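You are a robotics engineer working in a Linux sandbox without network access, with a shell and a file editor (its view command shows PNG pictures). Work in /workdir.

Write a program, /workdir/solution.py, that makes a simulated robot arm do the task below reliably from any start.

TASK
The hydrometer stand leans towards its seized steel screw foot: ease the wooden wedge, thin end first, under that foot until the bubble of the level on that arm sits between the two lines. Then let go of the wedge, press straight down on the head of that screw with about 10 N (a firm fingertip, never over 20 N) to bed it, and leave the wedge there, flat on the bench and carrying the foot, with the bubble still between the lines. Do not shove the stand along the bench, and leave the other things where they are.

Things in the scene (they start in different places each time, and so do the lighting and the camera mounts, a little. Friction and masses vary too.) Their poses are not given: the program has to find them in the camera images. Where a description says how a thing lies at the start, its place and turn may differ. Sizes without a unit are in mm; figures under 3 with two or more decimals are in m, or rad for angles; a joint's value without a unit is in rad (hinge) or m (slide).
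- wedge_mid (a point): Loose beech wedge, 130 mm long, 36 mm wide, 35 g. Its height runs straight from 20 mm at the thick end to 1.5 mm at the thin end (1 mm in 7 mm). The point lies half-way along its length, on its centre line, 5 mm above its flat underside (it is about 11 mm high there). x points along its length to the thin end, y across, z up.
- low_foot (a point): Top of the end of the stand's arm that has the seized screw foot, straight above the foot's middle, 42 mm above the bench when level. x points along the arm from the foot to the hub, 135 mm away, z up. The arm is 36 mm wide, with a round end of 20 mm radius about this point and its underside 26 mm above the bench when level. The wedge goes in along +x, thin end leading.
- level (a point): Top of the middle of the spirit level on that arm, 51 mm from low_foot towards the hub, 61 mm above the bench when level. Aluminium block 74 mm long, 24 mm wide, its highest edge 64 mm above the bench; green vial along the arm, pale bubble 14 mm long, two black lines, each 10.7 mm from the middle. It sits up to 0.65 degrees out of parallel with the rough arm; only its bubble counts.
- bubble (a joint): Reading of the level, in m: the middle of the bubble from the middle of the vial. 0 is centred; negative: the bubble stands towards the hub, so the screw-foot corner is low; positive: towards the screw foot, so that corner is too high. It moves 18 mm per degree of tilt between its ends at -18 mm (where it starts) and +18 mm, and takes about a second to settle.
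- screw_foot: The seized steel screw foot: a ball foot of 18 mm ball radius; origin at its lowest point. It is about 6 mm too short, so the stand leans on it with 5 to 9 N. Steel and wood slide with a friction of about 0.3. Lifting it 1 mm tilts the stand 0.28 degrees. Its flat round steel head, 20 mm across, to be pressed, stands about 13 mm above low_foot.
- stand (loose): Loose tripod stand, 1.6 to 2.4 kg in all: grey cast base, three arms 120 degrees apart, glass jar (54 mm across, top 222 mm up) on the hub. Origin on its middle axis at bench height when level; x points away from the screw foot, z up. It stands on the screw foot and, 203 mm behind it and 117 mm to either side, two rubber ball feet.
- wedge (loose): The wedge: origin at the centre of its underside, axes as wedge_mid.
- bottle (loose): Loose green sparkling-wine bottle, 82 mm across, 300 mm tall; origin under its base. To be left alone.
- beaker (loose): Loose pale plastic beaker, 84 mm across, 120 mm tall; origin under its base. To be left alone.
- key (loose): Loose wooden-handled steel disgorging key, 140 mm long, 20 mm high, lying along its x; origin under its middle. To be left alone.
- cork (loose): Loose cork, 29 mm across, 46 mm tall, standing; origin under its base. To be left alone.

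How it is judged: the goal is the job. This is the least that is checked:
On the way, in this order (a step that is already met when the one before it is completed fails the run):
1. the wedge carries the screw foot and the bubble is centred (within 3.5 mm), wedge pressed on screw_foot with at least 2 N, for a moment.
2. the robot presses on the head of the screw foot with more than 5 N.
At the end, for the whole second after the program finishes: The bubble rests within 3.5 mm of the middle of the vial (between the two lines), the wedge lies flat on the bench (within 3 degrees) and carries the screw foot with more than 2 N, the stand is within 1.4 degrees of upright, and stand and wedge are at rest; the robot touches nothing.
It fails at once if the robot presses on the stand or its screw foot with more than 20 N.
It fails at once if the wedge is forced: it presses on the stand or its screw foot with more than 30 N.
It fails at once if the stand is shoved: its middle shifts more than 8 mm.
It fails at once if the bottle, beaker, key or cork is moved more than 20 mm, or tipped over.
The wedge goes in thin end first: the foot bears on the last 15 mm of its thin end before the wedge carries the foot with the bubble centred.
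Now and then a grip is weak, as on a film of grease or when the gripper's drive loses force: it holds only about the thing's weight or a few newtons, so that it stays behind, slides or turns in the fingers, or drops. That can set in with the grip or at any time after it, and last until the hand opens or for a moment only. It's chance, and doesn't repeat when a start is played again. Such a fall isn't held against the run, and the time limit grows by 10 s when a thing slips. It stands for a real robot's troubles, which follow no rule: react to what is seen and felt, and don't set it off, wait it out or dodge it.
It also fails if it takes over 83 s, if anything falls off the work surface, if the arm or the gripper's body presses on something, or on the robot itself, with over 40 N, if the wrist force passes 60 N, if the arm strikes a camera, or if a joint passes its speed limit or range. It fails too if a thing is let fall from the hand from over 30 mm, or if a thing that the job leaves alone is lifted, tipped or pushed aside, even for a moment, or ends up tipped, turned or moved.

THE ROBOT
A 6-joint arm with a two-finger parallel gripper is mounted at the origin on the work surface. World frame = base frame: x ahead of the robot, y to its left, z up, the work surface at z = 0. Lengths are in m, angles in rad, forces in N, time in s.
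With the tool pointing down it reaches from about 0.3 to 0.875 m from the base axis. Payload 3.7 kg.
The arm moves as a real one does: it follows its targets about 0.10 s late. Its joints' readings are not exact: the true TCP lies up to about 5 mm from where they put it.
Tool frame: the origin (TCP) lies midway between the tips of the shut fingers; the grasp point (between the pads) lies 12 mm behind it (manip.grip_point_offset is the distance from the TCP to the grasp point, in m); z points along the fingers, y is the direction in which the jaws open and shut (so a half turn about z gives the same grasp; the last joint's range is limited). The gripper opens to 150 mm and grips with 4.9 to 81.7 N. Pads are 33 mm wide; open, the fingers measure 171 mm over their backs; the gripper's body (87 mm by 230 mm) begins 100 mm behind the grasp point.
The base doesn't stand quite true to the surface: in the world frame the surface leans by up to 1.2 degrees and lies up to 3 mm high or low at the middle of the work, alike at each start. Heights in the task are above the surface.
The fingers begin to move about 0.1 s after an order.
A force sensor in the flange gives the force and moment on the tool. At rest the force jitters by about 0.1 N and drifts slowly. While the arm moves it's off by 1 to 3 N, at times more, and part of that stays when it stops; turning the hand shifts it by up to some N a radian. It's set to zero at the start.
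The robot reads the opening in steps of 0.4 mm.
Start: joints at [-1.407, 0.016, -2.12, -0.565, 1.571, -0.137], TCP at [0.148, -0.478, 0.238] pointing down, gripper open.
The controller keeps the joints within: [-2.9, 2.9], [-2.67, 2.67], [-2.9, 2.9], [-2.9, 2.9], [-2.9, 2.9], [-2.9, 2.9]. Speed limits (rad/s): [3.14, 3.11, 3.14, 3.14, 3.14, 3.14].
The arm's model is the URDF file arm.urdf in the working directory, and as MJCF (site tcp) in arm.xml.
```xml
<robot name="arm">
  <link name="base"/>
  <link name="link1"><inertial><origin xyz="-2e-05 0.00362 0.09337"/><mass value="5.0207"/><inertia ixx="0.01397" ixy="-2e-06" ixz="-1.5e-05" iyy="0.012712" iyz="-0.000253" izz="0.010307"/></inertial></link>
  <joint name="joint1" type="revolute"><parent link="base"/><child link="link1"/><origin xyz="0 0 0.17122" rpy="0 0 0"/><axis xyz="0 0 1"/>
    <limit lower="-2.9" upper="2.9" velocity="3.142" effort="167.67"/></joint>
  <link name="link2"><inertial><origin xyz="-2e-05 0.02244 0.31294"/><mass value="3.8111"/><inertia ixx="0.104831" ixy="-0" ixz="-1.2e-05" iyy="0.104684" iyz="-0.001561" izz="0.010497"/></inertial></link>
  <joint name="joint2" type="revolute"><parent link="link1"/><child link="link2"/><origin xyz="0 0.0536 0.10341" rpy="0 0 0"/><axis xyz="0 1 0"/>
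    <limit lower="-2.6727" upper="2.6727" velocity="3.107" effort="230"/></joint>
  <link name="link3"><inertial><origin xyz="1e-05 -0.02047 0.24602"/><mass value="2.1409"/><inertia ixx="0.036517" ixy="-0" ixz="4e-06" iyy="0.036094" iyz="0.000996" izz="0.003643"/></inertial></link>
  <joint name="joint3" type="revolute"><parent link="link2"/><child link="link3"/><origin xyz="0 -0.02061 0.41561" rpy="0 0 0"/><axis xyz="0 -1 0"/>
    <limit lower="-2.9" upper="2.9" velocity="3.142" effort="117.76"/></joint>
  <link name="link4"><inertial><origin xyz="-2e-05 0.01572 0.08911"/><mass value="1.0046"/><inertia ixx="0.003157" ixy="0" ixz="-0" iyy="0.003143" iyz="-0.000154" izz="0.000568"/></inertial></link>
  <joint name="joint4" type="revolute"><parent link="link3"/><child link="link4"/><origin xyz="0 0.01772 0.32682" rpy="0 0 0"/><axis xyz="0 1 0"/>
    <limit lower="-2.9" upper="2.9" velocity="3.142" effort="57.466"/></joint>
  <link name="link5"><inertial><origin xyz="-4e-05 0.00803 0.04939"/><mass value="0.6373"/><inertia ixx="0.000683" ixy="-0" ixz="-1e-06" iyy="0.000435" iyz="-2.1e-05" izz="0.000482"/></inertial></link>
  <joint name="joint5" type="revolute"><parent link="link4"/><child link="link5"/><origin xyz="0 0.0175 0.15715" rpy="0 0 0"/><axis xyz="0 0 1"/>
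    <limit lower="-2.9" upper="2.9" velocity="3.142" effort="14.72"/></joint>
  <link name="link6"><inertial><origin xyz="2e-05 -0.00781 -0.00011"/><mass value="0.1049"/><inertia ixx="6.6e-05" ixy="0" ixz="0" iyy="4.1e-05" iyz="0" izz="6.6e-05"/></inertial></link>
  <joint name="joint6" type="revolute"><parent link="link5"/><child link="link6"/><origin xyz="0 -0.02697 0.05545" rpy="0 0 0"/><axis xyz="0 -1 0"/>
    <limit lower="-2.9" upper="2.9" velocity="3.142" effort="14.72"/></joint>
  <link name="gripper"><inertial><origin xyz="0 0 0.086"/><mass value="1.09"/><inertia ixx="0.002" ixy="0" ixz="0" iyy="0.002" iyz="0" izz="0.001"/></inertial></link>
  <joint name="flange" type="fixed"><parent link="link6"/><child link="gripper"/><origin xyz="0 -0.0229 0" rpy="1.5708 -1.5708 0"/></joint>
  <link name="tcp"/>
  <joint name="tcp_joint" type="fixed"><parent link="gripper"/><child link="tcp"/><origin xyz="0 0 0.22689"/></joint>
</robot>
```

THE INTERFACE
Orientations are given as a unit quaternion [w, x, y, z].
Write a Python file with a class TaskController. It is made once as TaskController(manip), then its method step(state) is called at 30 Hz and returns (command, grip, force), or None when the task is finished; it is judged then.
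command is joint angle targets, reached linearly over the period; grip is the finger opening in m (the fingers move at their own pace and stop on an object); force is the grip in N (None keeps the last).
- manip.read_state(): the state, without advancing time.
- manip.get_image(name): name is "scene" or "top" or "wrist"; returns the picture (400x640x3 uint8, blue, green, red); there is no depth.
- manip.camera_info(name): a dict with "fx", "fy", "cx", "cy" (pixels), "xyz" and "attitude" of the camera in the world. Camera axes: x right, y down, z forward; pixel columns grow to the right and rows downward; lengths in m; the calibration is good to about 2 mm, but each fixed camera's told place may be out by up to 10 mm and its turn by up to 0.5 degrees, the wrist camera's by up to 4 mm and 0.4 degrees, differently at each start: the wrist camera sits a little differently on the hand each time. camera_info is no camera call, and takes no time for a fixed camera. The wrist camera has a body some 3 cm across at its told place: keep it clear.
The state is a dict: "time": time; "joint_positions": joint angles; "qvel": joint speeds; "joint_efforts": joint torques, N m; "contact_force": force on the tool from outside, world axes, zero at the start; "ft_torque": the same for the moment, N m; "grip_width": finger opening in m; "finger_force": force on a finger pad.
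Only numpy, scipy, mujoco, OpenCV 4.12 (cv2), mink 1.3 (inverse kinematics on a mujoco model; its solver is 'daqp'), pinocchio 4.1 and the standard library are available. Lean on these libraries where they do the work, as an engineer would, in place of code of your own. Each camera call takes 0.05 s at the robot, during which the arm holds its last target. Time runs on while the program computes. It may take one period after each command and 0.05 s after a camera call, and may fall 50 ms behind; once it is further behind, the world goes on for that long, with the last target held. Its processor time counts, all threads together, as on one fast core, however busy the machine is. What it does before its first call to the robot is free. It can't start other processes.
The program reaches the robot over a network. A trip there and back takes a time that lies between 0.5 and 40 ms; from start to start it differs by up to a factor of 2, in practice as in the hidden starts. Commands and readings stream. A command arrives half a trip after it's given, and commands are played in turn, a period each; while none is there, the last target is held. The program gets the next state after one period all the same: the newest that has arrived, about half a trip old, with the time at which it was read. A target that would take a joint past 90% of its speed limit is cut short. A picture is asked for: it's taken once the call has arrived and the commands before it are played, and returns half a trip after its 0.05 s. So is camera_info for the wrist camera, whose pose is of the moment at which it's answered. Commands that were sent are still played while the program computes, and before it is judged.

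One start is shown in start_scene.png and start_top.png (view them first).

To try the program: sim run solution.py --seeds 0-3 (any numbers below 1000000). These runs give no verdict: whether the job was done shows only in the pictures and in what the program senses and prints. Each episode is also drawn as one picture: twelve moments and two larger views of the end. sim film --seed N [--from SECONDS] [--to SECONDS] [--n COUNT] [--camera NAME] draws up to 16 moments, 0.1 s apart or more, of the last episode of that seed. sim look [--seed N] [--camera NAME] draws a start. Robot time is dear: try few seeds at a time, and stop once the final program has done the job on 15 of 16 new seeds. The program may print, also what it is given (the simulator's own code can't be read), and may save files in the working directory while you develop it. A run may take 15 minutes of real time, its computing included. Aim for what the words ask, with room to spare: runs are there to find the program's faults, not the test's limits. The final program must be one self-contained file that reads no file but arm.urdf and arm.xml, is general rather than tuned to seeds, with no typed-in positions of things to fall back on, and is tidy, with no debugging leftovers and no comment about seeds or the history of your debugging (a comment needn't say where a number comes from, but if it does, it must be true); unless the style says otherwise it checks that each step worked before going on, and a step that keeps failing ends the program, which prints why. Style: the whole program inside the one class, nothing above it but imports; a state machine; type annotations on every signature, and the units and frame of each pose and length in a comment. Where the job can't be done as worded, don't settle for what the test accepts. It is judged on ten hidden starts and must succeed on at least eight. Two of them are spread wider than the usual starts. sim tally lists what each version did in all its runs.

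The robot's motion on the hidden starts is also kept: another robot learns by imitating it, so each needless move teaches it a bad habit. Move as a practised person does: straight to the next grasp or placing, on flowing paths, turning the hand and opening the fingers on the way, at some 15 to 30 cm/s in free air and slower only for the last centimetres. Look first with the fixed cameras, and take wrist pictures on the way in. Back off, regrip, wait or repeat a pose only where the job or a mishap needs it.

View /workdir/start_scene.png

View /workdir/start_top.png

```bash
cd /workdir; ls -la; cat arm.xml; sim --help; nproc; python3 -V
```

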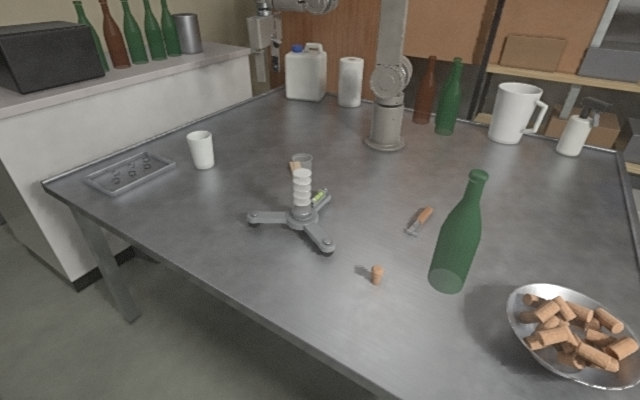

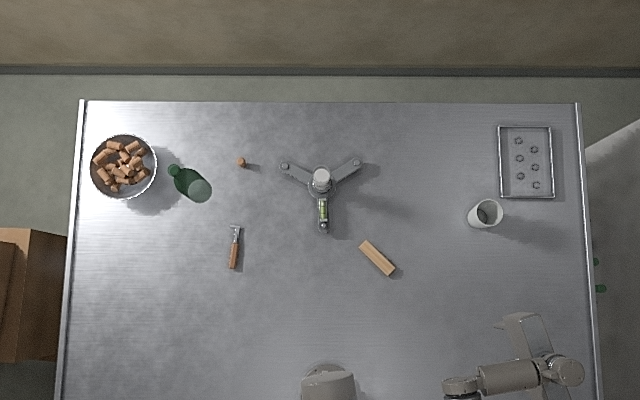

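```text
total 680
drwxr-xr-x  3 agent agent   4096 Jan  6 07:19 .
drwxr-xr-x 23 root  root    4096 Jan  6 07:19 ..
-rw-r--r--  1 agent agent   3048 Jan  1  1970 arm.urdf
-rw-r--r--  1 agent agent   2086 Jan  1  1970 arm.xml
drwxr-xr-x  2 agent agent   4096 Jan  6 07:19 pics
-rw-r--r--  1 agent agent 331780 Jan  1  1970 start_scene.png
-rw-r--r--  1 agent agent 336098 Jan  1  1970 start_top.png
<mujoco model="arm">
  <compiler angle="radian" eulerseq="XYZ"/>
  <worldbody>
    <body name="link1" pos="0 0 0.17122" euler="0 0 0">
      <joint name="joint1" axis="0 0 1" range="-2.9 2.9" armature="4.4"/>
      <inertial pos="-2e-05 0.00362 0.09337" mass="5.0207" fullinertia="0.01397 0.012712 0.010307 -2e-06 -1.5e-05 -0.000253"/>
      <body name="link2" pos="0 0.0536 0.10341" euler="0 0 0">
        <joint name="joint2" axis="0 1 0" range="-2.6727 2.6727" armature="7.33"/>
        <inertial pos="-2e-05 0.02244 0.31294" mass="3.8111" fullinertia="0.104831 0.104684 0.010497 -0 -1.2e-05 -0.001561"/>
        <body name="link3" pos="0 -0.02061 0.41561" euler="0 0 0">
          <joint name="joint3" axis="0 -1 0" range="-2.9 2.9" armature="2.55"/>
          <inertial pos="1e-05 -0.02047 0.24602" mass="2.1409" fullinertia="0.036517 0.036094 0.003643 -0 4e-06 0.000996"/>
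          <body name="link4" pos="0 0.01772 0.32682" euler="0 0 0">
            <joint name="joint4" axis="0 1 0" range="-2.9 2.9" armature="0.389"/>
            <inertial pos="-2e-05 0.01572 0.08911" mass="1.0046" fullinertia="0.003157 0.003143 0.000568 0 -0 -0.000154"/>
            <body name="link5" pos="0 0.0175 0.15715" euler="0 0 0">
              <joint name="joint5" axis="0 0 1" range="-2.9 2.9" armature="0.141"/>
              <inertial pos="-4e-05 0.00803 0.04939" mass="0.6373" fullinertia="0.000683 0.000435 0.000482 -0 -1e-06 -2.1e-05"/>
              <body name="link6" pos="0 -0.02697 0.05545" euler="0 0 0">
                <joint name="joint6" axis="0 -1 0" range="-2.9 2.9" armature="0.133"/>
                <inertial pos="2e-05 -0.00781 -0.00011" mass="0.1049" fullinertia="6.6e-05 4.1e-05 6.6e-05 0 0 0"/>
                <body name="gripper" pos="0 -0.0229 0" euler="1.5708 -1.5708 0">
                  <inertial pos="0 0 0.086" mass="1.09" diaginertia="0.002 0.002 0.001"/>
                  <site name="tcp" pos="0 0 0.22689"/>
                </body>
              </body>
            </body>
          </body>
        </body>
      </body>
    </body>
  </worldbody>
</mujoco>usage: sim [-h] {run,look,film,tally} ...

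positional arguments:
  {run,look,film,tally}

options:
  -h, --help            show this help message and exit
4
Python 3.13.15
```

```bash
cd /workdir; sim run --help; sim look --help; sim film --help; sim tally; for s in 0 1 2 3 4 5 6 7; do sim look --seed $s --camera top; done; sim look --seed 0 --camera wrist; ls pics
```

```text
usage: sim run [-h] [--seeds SEEDS] [--film] program

positional arguments:
  program

options:
  -h, --help     show this help message and exit
  --seeds SEEDS
  --film
usage: sim look [-h] [--seed SEED] [--camera CAMERA]

options:
  -h, --help       show this help message and exit
  --seed SEED
  --camera CAMERA
usage: sim film [-h] [--seed SEED] [--from START] [--to STOP] [--n N]
                [--camera CAMERA]

options:
  -h, --help       show this help message and exit
  --seed SEED
  --from START
  --to STOP
  --n N
  --camera CAMERA
no runs yet
picture: /workdir/pics/look_1.png
picture: /workdir/pics/look_2.png
picture: /workdir/pics/look_3.png
picture: /workdir/pics/look_4.png
picture: /workdir/pics/look_5.png
picture: /workdir/pics/look_6.png
picture: /workdir/pics/look_7.png
picture: /workdir/pics/look_8.png
picture: /workdir/pics/look_9.png
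look_1.png
look_2.png
look_3.png
look_4.png
look_5.png
look_6.png
look_7.png
look_8.png
look_9.png
```

```bash
cd /workdir; python3 -c "
import cv2,numpy as np
I=[cv2.imread(f'pics/look_{i}.png') for i in range(1,10)]
print([i.shape for i in I])
I=[cv2.resize(i,(640,400)) for i in I]
cv2.imwrite('m.png',np.vstack([np.hstack(I[k*3:k*3+3]) for k in range(3)]))"
```

View /workdir/m.png

```text
[(400, 640, 3), (400, 640, 3), (400, 640, 3), (400, 640, 3), (400, 640, 3), (400, 640, 3), (400, 640, 3), (400, 640, 3), (400, 640, 3)]
```

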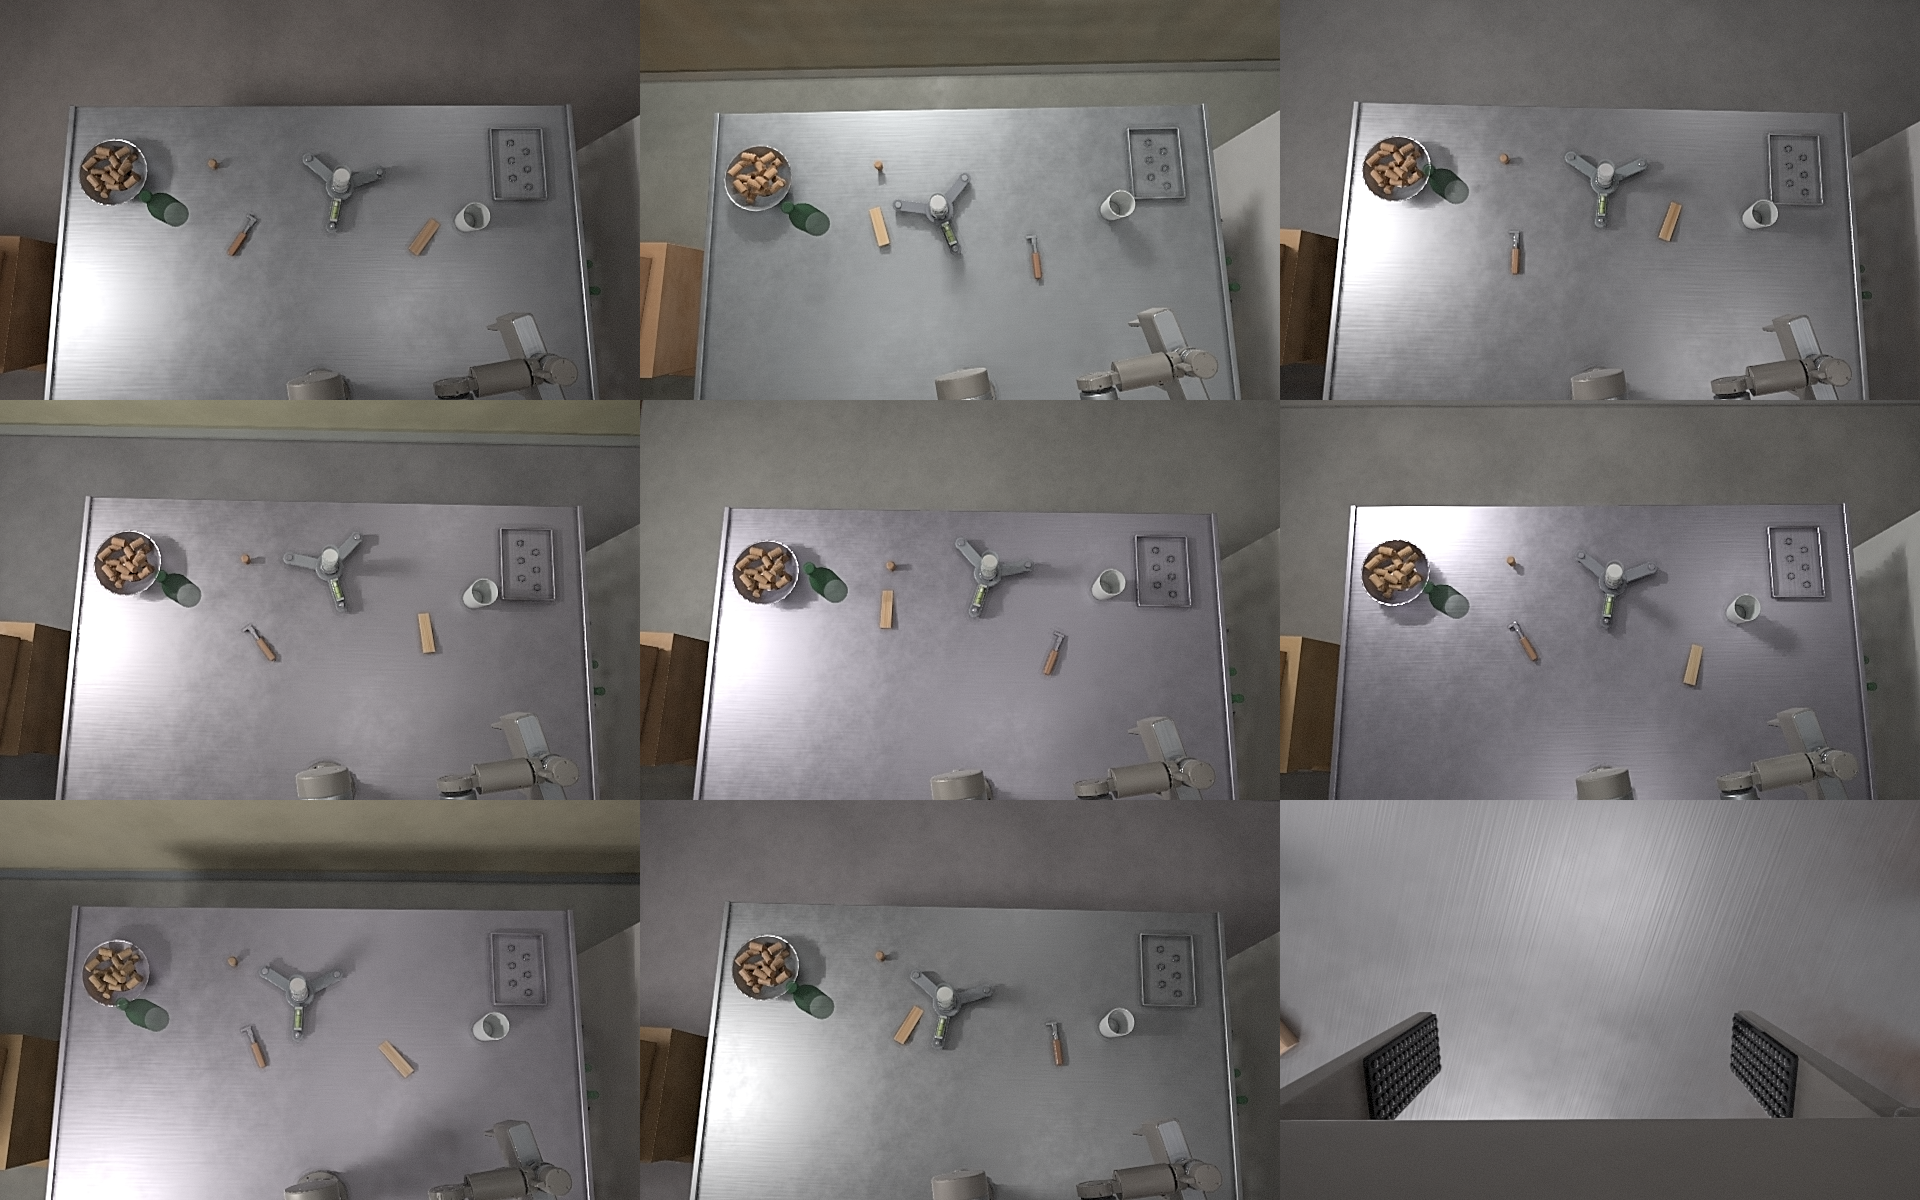

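```bash
cd /workdir; mkdir -p d; cat > probe0.py <<'E'
import numpy as np, cv2, pickle, os, time
class TaskController:
    def __init__(s, m):
        s.m=m
        print([a for a in dir(m) if not a.startswith('_')], m.grip_point_offset)
    def step(s, st):
        D={'st':st}
        for n in ['top','scene','wrist']:
            D[n]=(s.m.get_image(n), s.m.camera_info(n)); print(n,D[n][1])
        print(st, s.m.read_state()['time'])
        k=len([f for f in os.listdir('d') if f.startswith('p0_')])
        pickle.dump(D,open(f'd/p0_{k}_{int(abs(D["top"][1]["xyz"][0])*1e6)}.pk','wb'))
        return None
E
sim run probe0.py --seeds 0-3; ls d pics
```

```text
seed 0: ran (1.5 s)
  peaks (forces smoothed over 0.04 s; joint_speed as a share of its limit): {'wrist_N': 0.04, 'joint_speed': 0.0}
  printed:
    ['Unreachable', 'camera_info', 'get_image', 'grip_point_offset', 'read_state'] 0.0115
    top {'fx': 502.2927939146286, 'fy': 502.2927939146286, 'cx': 320.3075542231147, 'cy': 211.22929719685354, 'xyz': array([0.29175627, 0.01296107, 1.62069551]), 'attitude': array([ 0.06217933, -0.70074616,  0.70763307, -0.06590901])}
    scene {'fx': 339.8974225018955, 'fy': 339.8974225018955, 'cx': 316.0219289563274, 'cy': 196.39930283639038, 'xyz': array([1.23764746, 0.47201525, 0.65502096]), 'attitude': array([-0.21391614,  0.41947503,  0.78662235, -0.39938185])}
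    wrist {'fx': 414.49429166677646, 'fy': 414.49429166677646, 'cx': 317.64217146379616, 'cy': 193.48513238362094, 'xyz': array([ 0.15900563, -0.54142144,  0.44459972]), 'attitude': array([-0.01487593, -0.14852873,  0.98360033,  0.10123397])}
    {'time': 0.0, 'joint_positions': array([-1.40681846,  0.01639495, -2.11958422, -0.56426419,  1.57080761,
           -0.13685643]), 'qvel': array([ 0.0016865 , -0.00113965, -0.00240318, -0.00081937, -0.00272504,
           -0.00015737]), 'joint_efforts': array([-1.46096549e-01, -1.74094839e+01,  1.82234589e+01, -4.76932136e+00,
           -2.26280320e-02,  2.09097942e-03]), 'contact_force': array([0., 0., 0.]), 'ft_torque': array([-3.56565550e-05, -5.01699120e-04,  3.03483015e-04]), 'finger_force': 0.0, 'grip_width': 0.15012} 0.1917
seed 1: ran (1.49 s)
  peaks (forces smoothed over 0.04 s; joint_speed as a share of its limit): {'wrist_N': 0.04, 'joint_speed': 0.0}
  printed:
    ['Unreachable', 'camera_info', 'get_image', 'grip_point_offset', 'read_state'] 0.0115
    top {'fx': 502.2927939146286, 'fy': 502.2927939146286, 'cx': 320.3075542231147, 'cy': 211.22929719685354, 'xyz': array([0.26910156, 0.02511641, 1.63827272]), 'attitude': array([ 0.06709469, -0.69689351,  0.7110289 , -0.06538843])}
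    scene {'fx': 339.8974225018955, 'fy': 339.8974225018955, 'cx': 316.0219289563274, 'cy': 196.39930283639038, 'xyz': array([1.2426504 , 0.45159674, 0.61295325]), 'attitude': array([-0.22231105,  0.43043179,  0.77670917, -0.40252843])}
    wrist {'fx': 414.49429166677646, 'fy': 414.49429166677646, 'cx': 317.64217146379616, 'cy': 193.48513238362094, 'xyz': array([ 0.15900709, -0.54142138,  0.44459454]), 'attitude': array([-0.01487593, -0.14852873,  0.98360033,  0.10123397])}
    {'time': 0.0, 'joint_positions': array([-1.40679203,  0.01641917, -2.11962108, -0.5642905 ,  1.57081507,
           -0.13678653]), 'qvel': array([-0.00070441,  0.00054578, -0.00189324,  0.0004757 ,  0.00392812,
            0.00285941]), 'joint_efforts': array([-1.44835275e-01, -1.74171108e+01,  1.82263376e+01, -4.76845761e+00,
           -1.62008607e-02,  5.18075560e-03]), 'contact_force': array([0., 0., 0.]), 'ft_torque': array([0.00581498, 0.00387643, 0.00219115]), 'finger_force': 0.0, 'grip_width': 0.15012} 0.1917
seed 2: ran (1.49 s)
  peaks (forces smoothed over 0.04 s; joint_speed as a share of its limit): {'wrist_N': 0.04, 'joint_speed': 0.0}
  printed:
    ['Unreachable', 'camera_info', 'get_image', 'grip_point_offset', 'read_state'] 0.0115
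    top {'fx': 502.2927939146286, 'fy': 502.2927939146286, 'cx': 320.3075542231147, 'cy': 211.22929719685354, 'xyz': array([0.28392574, 0.04019919, 1.6481584 ]), 'attitude': array([-0.05810076,  0.7095005 , -0.69840045,  0.07396049])}
    scene {'fx': 339.8974225018955, 'fy': 339.8974225018955, 'cx': 316.0219289563274, 'cy': 196.39930283639038, 'xyz': array([1.25587992, 0.48132067, 0.63699208]), 'attitude': array([-0.20536757,  0.42424243,  0.78080714, -0.41010088])}
    wrist {'fx': 414.49429166677646, 'fy': 414.49429166677646, 'cx': 317.64217146379616, 'cy': 193.48513238362094, 'xyz': array([ 0.15900424, -0.54142759,  0.44459157]), 'attitude': array([-0.01487582, -0.14852858,  0.98360033,  0.10123415])}
    {'time': 0.0, 'joint_positions': array([-1.40675646,  0.01642007, -2.11960408, -0.56426666,  1.57078632,
           -0.13676532]), 'qvel': array([-0.00113557, -0.00161288,  0.00325786,  0.00186705,  0.00225282,
           -0.00269966]), 'joint_efforts': array([-1.46075655e-01, -1.74222377e+01,  1.82232316e+01, -4.76943731e+00,
           -2.21002750e-02, -4.42516206e-03]), 'contact_force': array([0., 0., 0.]), 'ft_torque': array([-8.92665110e-05,  8.44789272e-04,  6.37050058e-04]), 'finger_force': 0.0, 'grip_width': 0.15012} 0.1917
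seed 3: ran (1.51 s)
  peaks (forces smoothed over 0.04 s; joint_speed as a share of its limit): {'wrist_N': 0.04, 'joint_speed': 0.0}
  printed:
    ['Unreachable', 'camera_info', 'get_image', 'grip_point_offset', 'read_state'] 0.0115
    top {'fx': 502.2927939146286, 'fy': 502.2927939146286, 'cx': 320.3075542231147, 'cy': 211.22929719685354, 'xyz': array([0.29648806, 0.02365066, 1.64843573]), 'attitude': array([-0.05676041,  0.71304446, -0.6964101 ,  0.0579554 ])}
    scene {'fx': 339.8974225018955, 'fy': 339.8974225018955, 'cx': 316.0219289563274, 'cy': 196.39930283639038, 'xyz': array([1.25638712, 0.46678987, 0.63862212]), 'attitude': array([-0.20935584,  0.42528149,  0.78139563, -0.40586532])}
    wrist {'fx': 414.49429166677646, 'fy': 414.49429166677646, 'cx': 317.64217146379616, 'cy': 193.48513238362094, 'xyz': array([ 0.15900509, -0.54142422,  0.44459653]), 'attitude': array([-0.01487576, -0.14852863,  0.98360037,  0.10123376])}
    {'time': 0.0, 'joint_positions': array([-1.40678209,  0.01641532, -2.11963048, -0.56426966,  1.57085064,
           -0.13680045]), 'qvel': array([-0.00170496,  0.00166379,  0.00143758,  0.0025553 , -0.00052518,
           -0.00188773]), 'joint_efforts': array([-1.50943659e-01, -1.74308514e+01,  1.82219213e+01, -4.76291206e+00,
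           -1.93556509e-02, -1.06960606e-03]), 'contact_force': array([0., 0., 0.]), 'ft_torque': array([-0.00457781,  0.00071701,  0.00348978]), 'finger_force': 0.0, 'grip_width': 0.15012} 0.2
4 run
d:
p0_0_269101.pk
p0_1_296488.pk
p0_2_283925.pk
p0_3_291756.pk

pics:
look_1.png
look_2.png
look_3.png
look_4.png
look_5.png
look_6.png
look_7.png
look_8.png
look_9.png
```

```bash
cd /workdir; cat > u.py <<'E'
import numpy as np, cv2, pickle, glob, mujoco
from scipy.spatial.transform import Rotation as Rot
np.set_printoptions(precision=4,suppress=True,linewidth=150)
M=mujoco.MjModel.from_xml_path('arm.xml'); Dd=mujoco.MjData(M)
def fk(q):
    Dd.qpos[:]=q; mujoco.mj_kinematics(M,Dd); return Dd.site_xpos[0].copy(), Dd.site_xmat[0].reshape(3,3).copy()
def RR(c): return Rot.from_quat(c['attitude'],scalar_first=True).as_matrix()
def proj(c,P):
    X=(np.atleast_2d(P)-c['xyz'])@RR(c); return np.c_[c['fx']*X[:,0]/X[:,2]+c['cx'],c['fy']*X[:,1]/X[:,2]+c['cy']]
def back(c,uv,z):
    d=RR(c)@np.array([(uv[0]-c['cx'])/c['fx'],(uv[1]-c['cy'])/c['fy'],1]); return c['xyz']+d*(z-c['xyz'][2])/d[2]
E
python3 -c "
from u import *
rows=[]
for f in sorted(glob.glob('d/p0*')):
    D=pickle.load(open(f,'rb'))
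    p,R=fk(D['st']['joint_positions']); c=D['wrist'][1]
    print(R.T@(c['xyz']-p)); print(R.T@RR(c)); print(p,R)
    print(back(D['top'][1],(320,225),0),back(D['top'][1],(400,250),0))
    a=cv2.resize(D['top'][0][140:300,210:470],None,fx=3.5,fy=3.5,interpolation=cv2.INTER_CUBIC)
    b=cv2.resize(D['scene'][0][130:290,200:460],None,fx=3.5,fy=3.5,interpolation=cv2.INTER_CUBIC)
    rows.append(np.hstack([a,b]))
cv2.imwrite('m.png',np.vstack(rows[:3]))
"
```

View /workdir/m.png

```text
[ 0.0642  0.0086 -0.2065]
[[-0.0011 -0.9793 -0.2026]
 [ 1.     -0.001  -0.0009]
 [ 0.0007 -0.2026  0.9793]]
[ 0.1481 -0.4774  0.2382] [[ 0.2963 -0.9551 -0.0001]
 [-0.9551 -0.2963  0.0009]
 [-0.0009 -0.0002 -1.    ]]
[0.5339 0.0279 0.    ] [ 0.4458 -0.232   0.    ]
[ 0.0642  0.0086 -0.2065]
[[-0.0011 -0.9793 -0.2026]
 [ 1.     -0.001  -0.0008]
 [ 0.0006 -0.2026  0.9793]]
[ 0.1482 -0.4774  0.2382] [[ 0.2963 -0.9551 -0.0001]
 [-0.9551 -0.2963  0.001 ]
 [-0.001  -0.0002 -1.    ]]
[0.5204 0.024  0.    ] [ 0.4438 -0.2408  0.    ]
[ 0.0642  0.0086 -0.2065]
[[-0.0011 -0.9793 -0.2026]
 [ 1.     -0.001  -0.0009]
 [ 0.0007 -0.2026  0.9793]]
[ 0.1482 -0.4774  0.2382] [[ 0.2963 -0.9551 -0.0002]
 [-0.9551 -0.2963  0.0009]
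 [-0.001  -0.0001 -1.    ]]
[0.5496 0.0056 0.    ] [ 0.4705 -0.26    0.    ]
[ 0.0642  0.0086 -0.2065]
[[-0.0012 -0.9792 -0.2027]
 [ 1.     -0.001  -0.0009]
 [ 0.0007 -0.2027  0.9792]]
[ 0.1481 -0.4774  0.2382] [[ 0.2963 -0.9551 -0.0001]
 [-0.9551 -0.2963  0.0009]
 [-0.0009 -0.0001 -1.    ]]
[0.5433 0.0043 0.    ] [ 0.459  -0.2538  0.    ]
```

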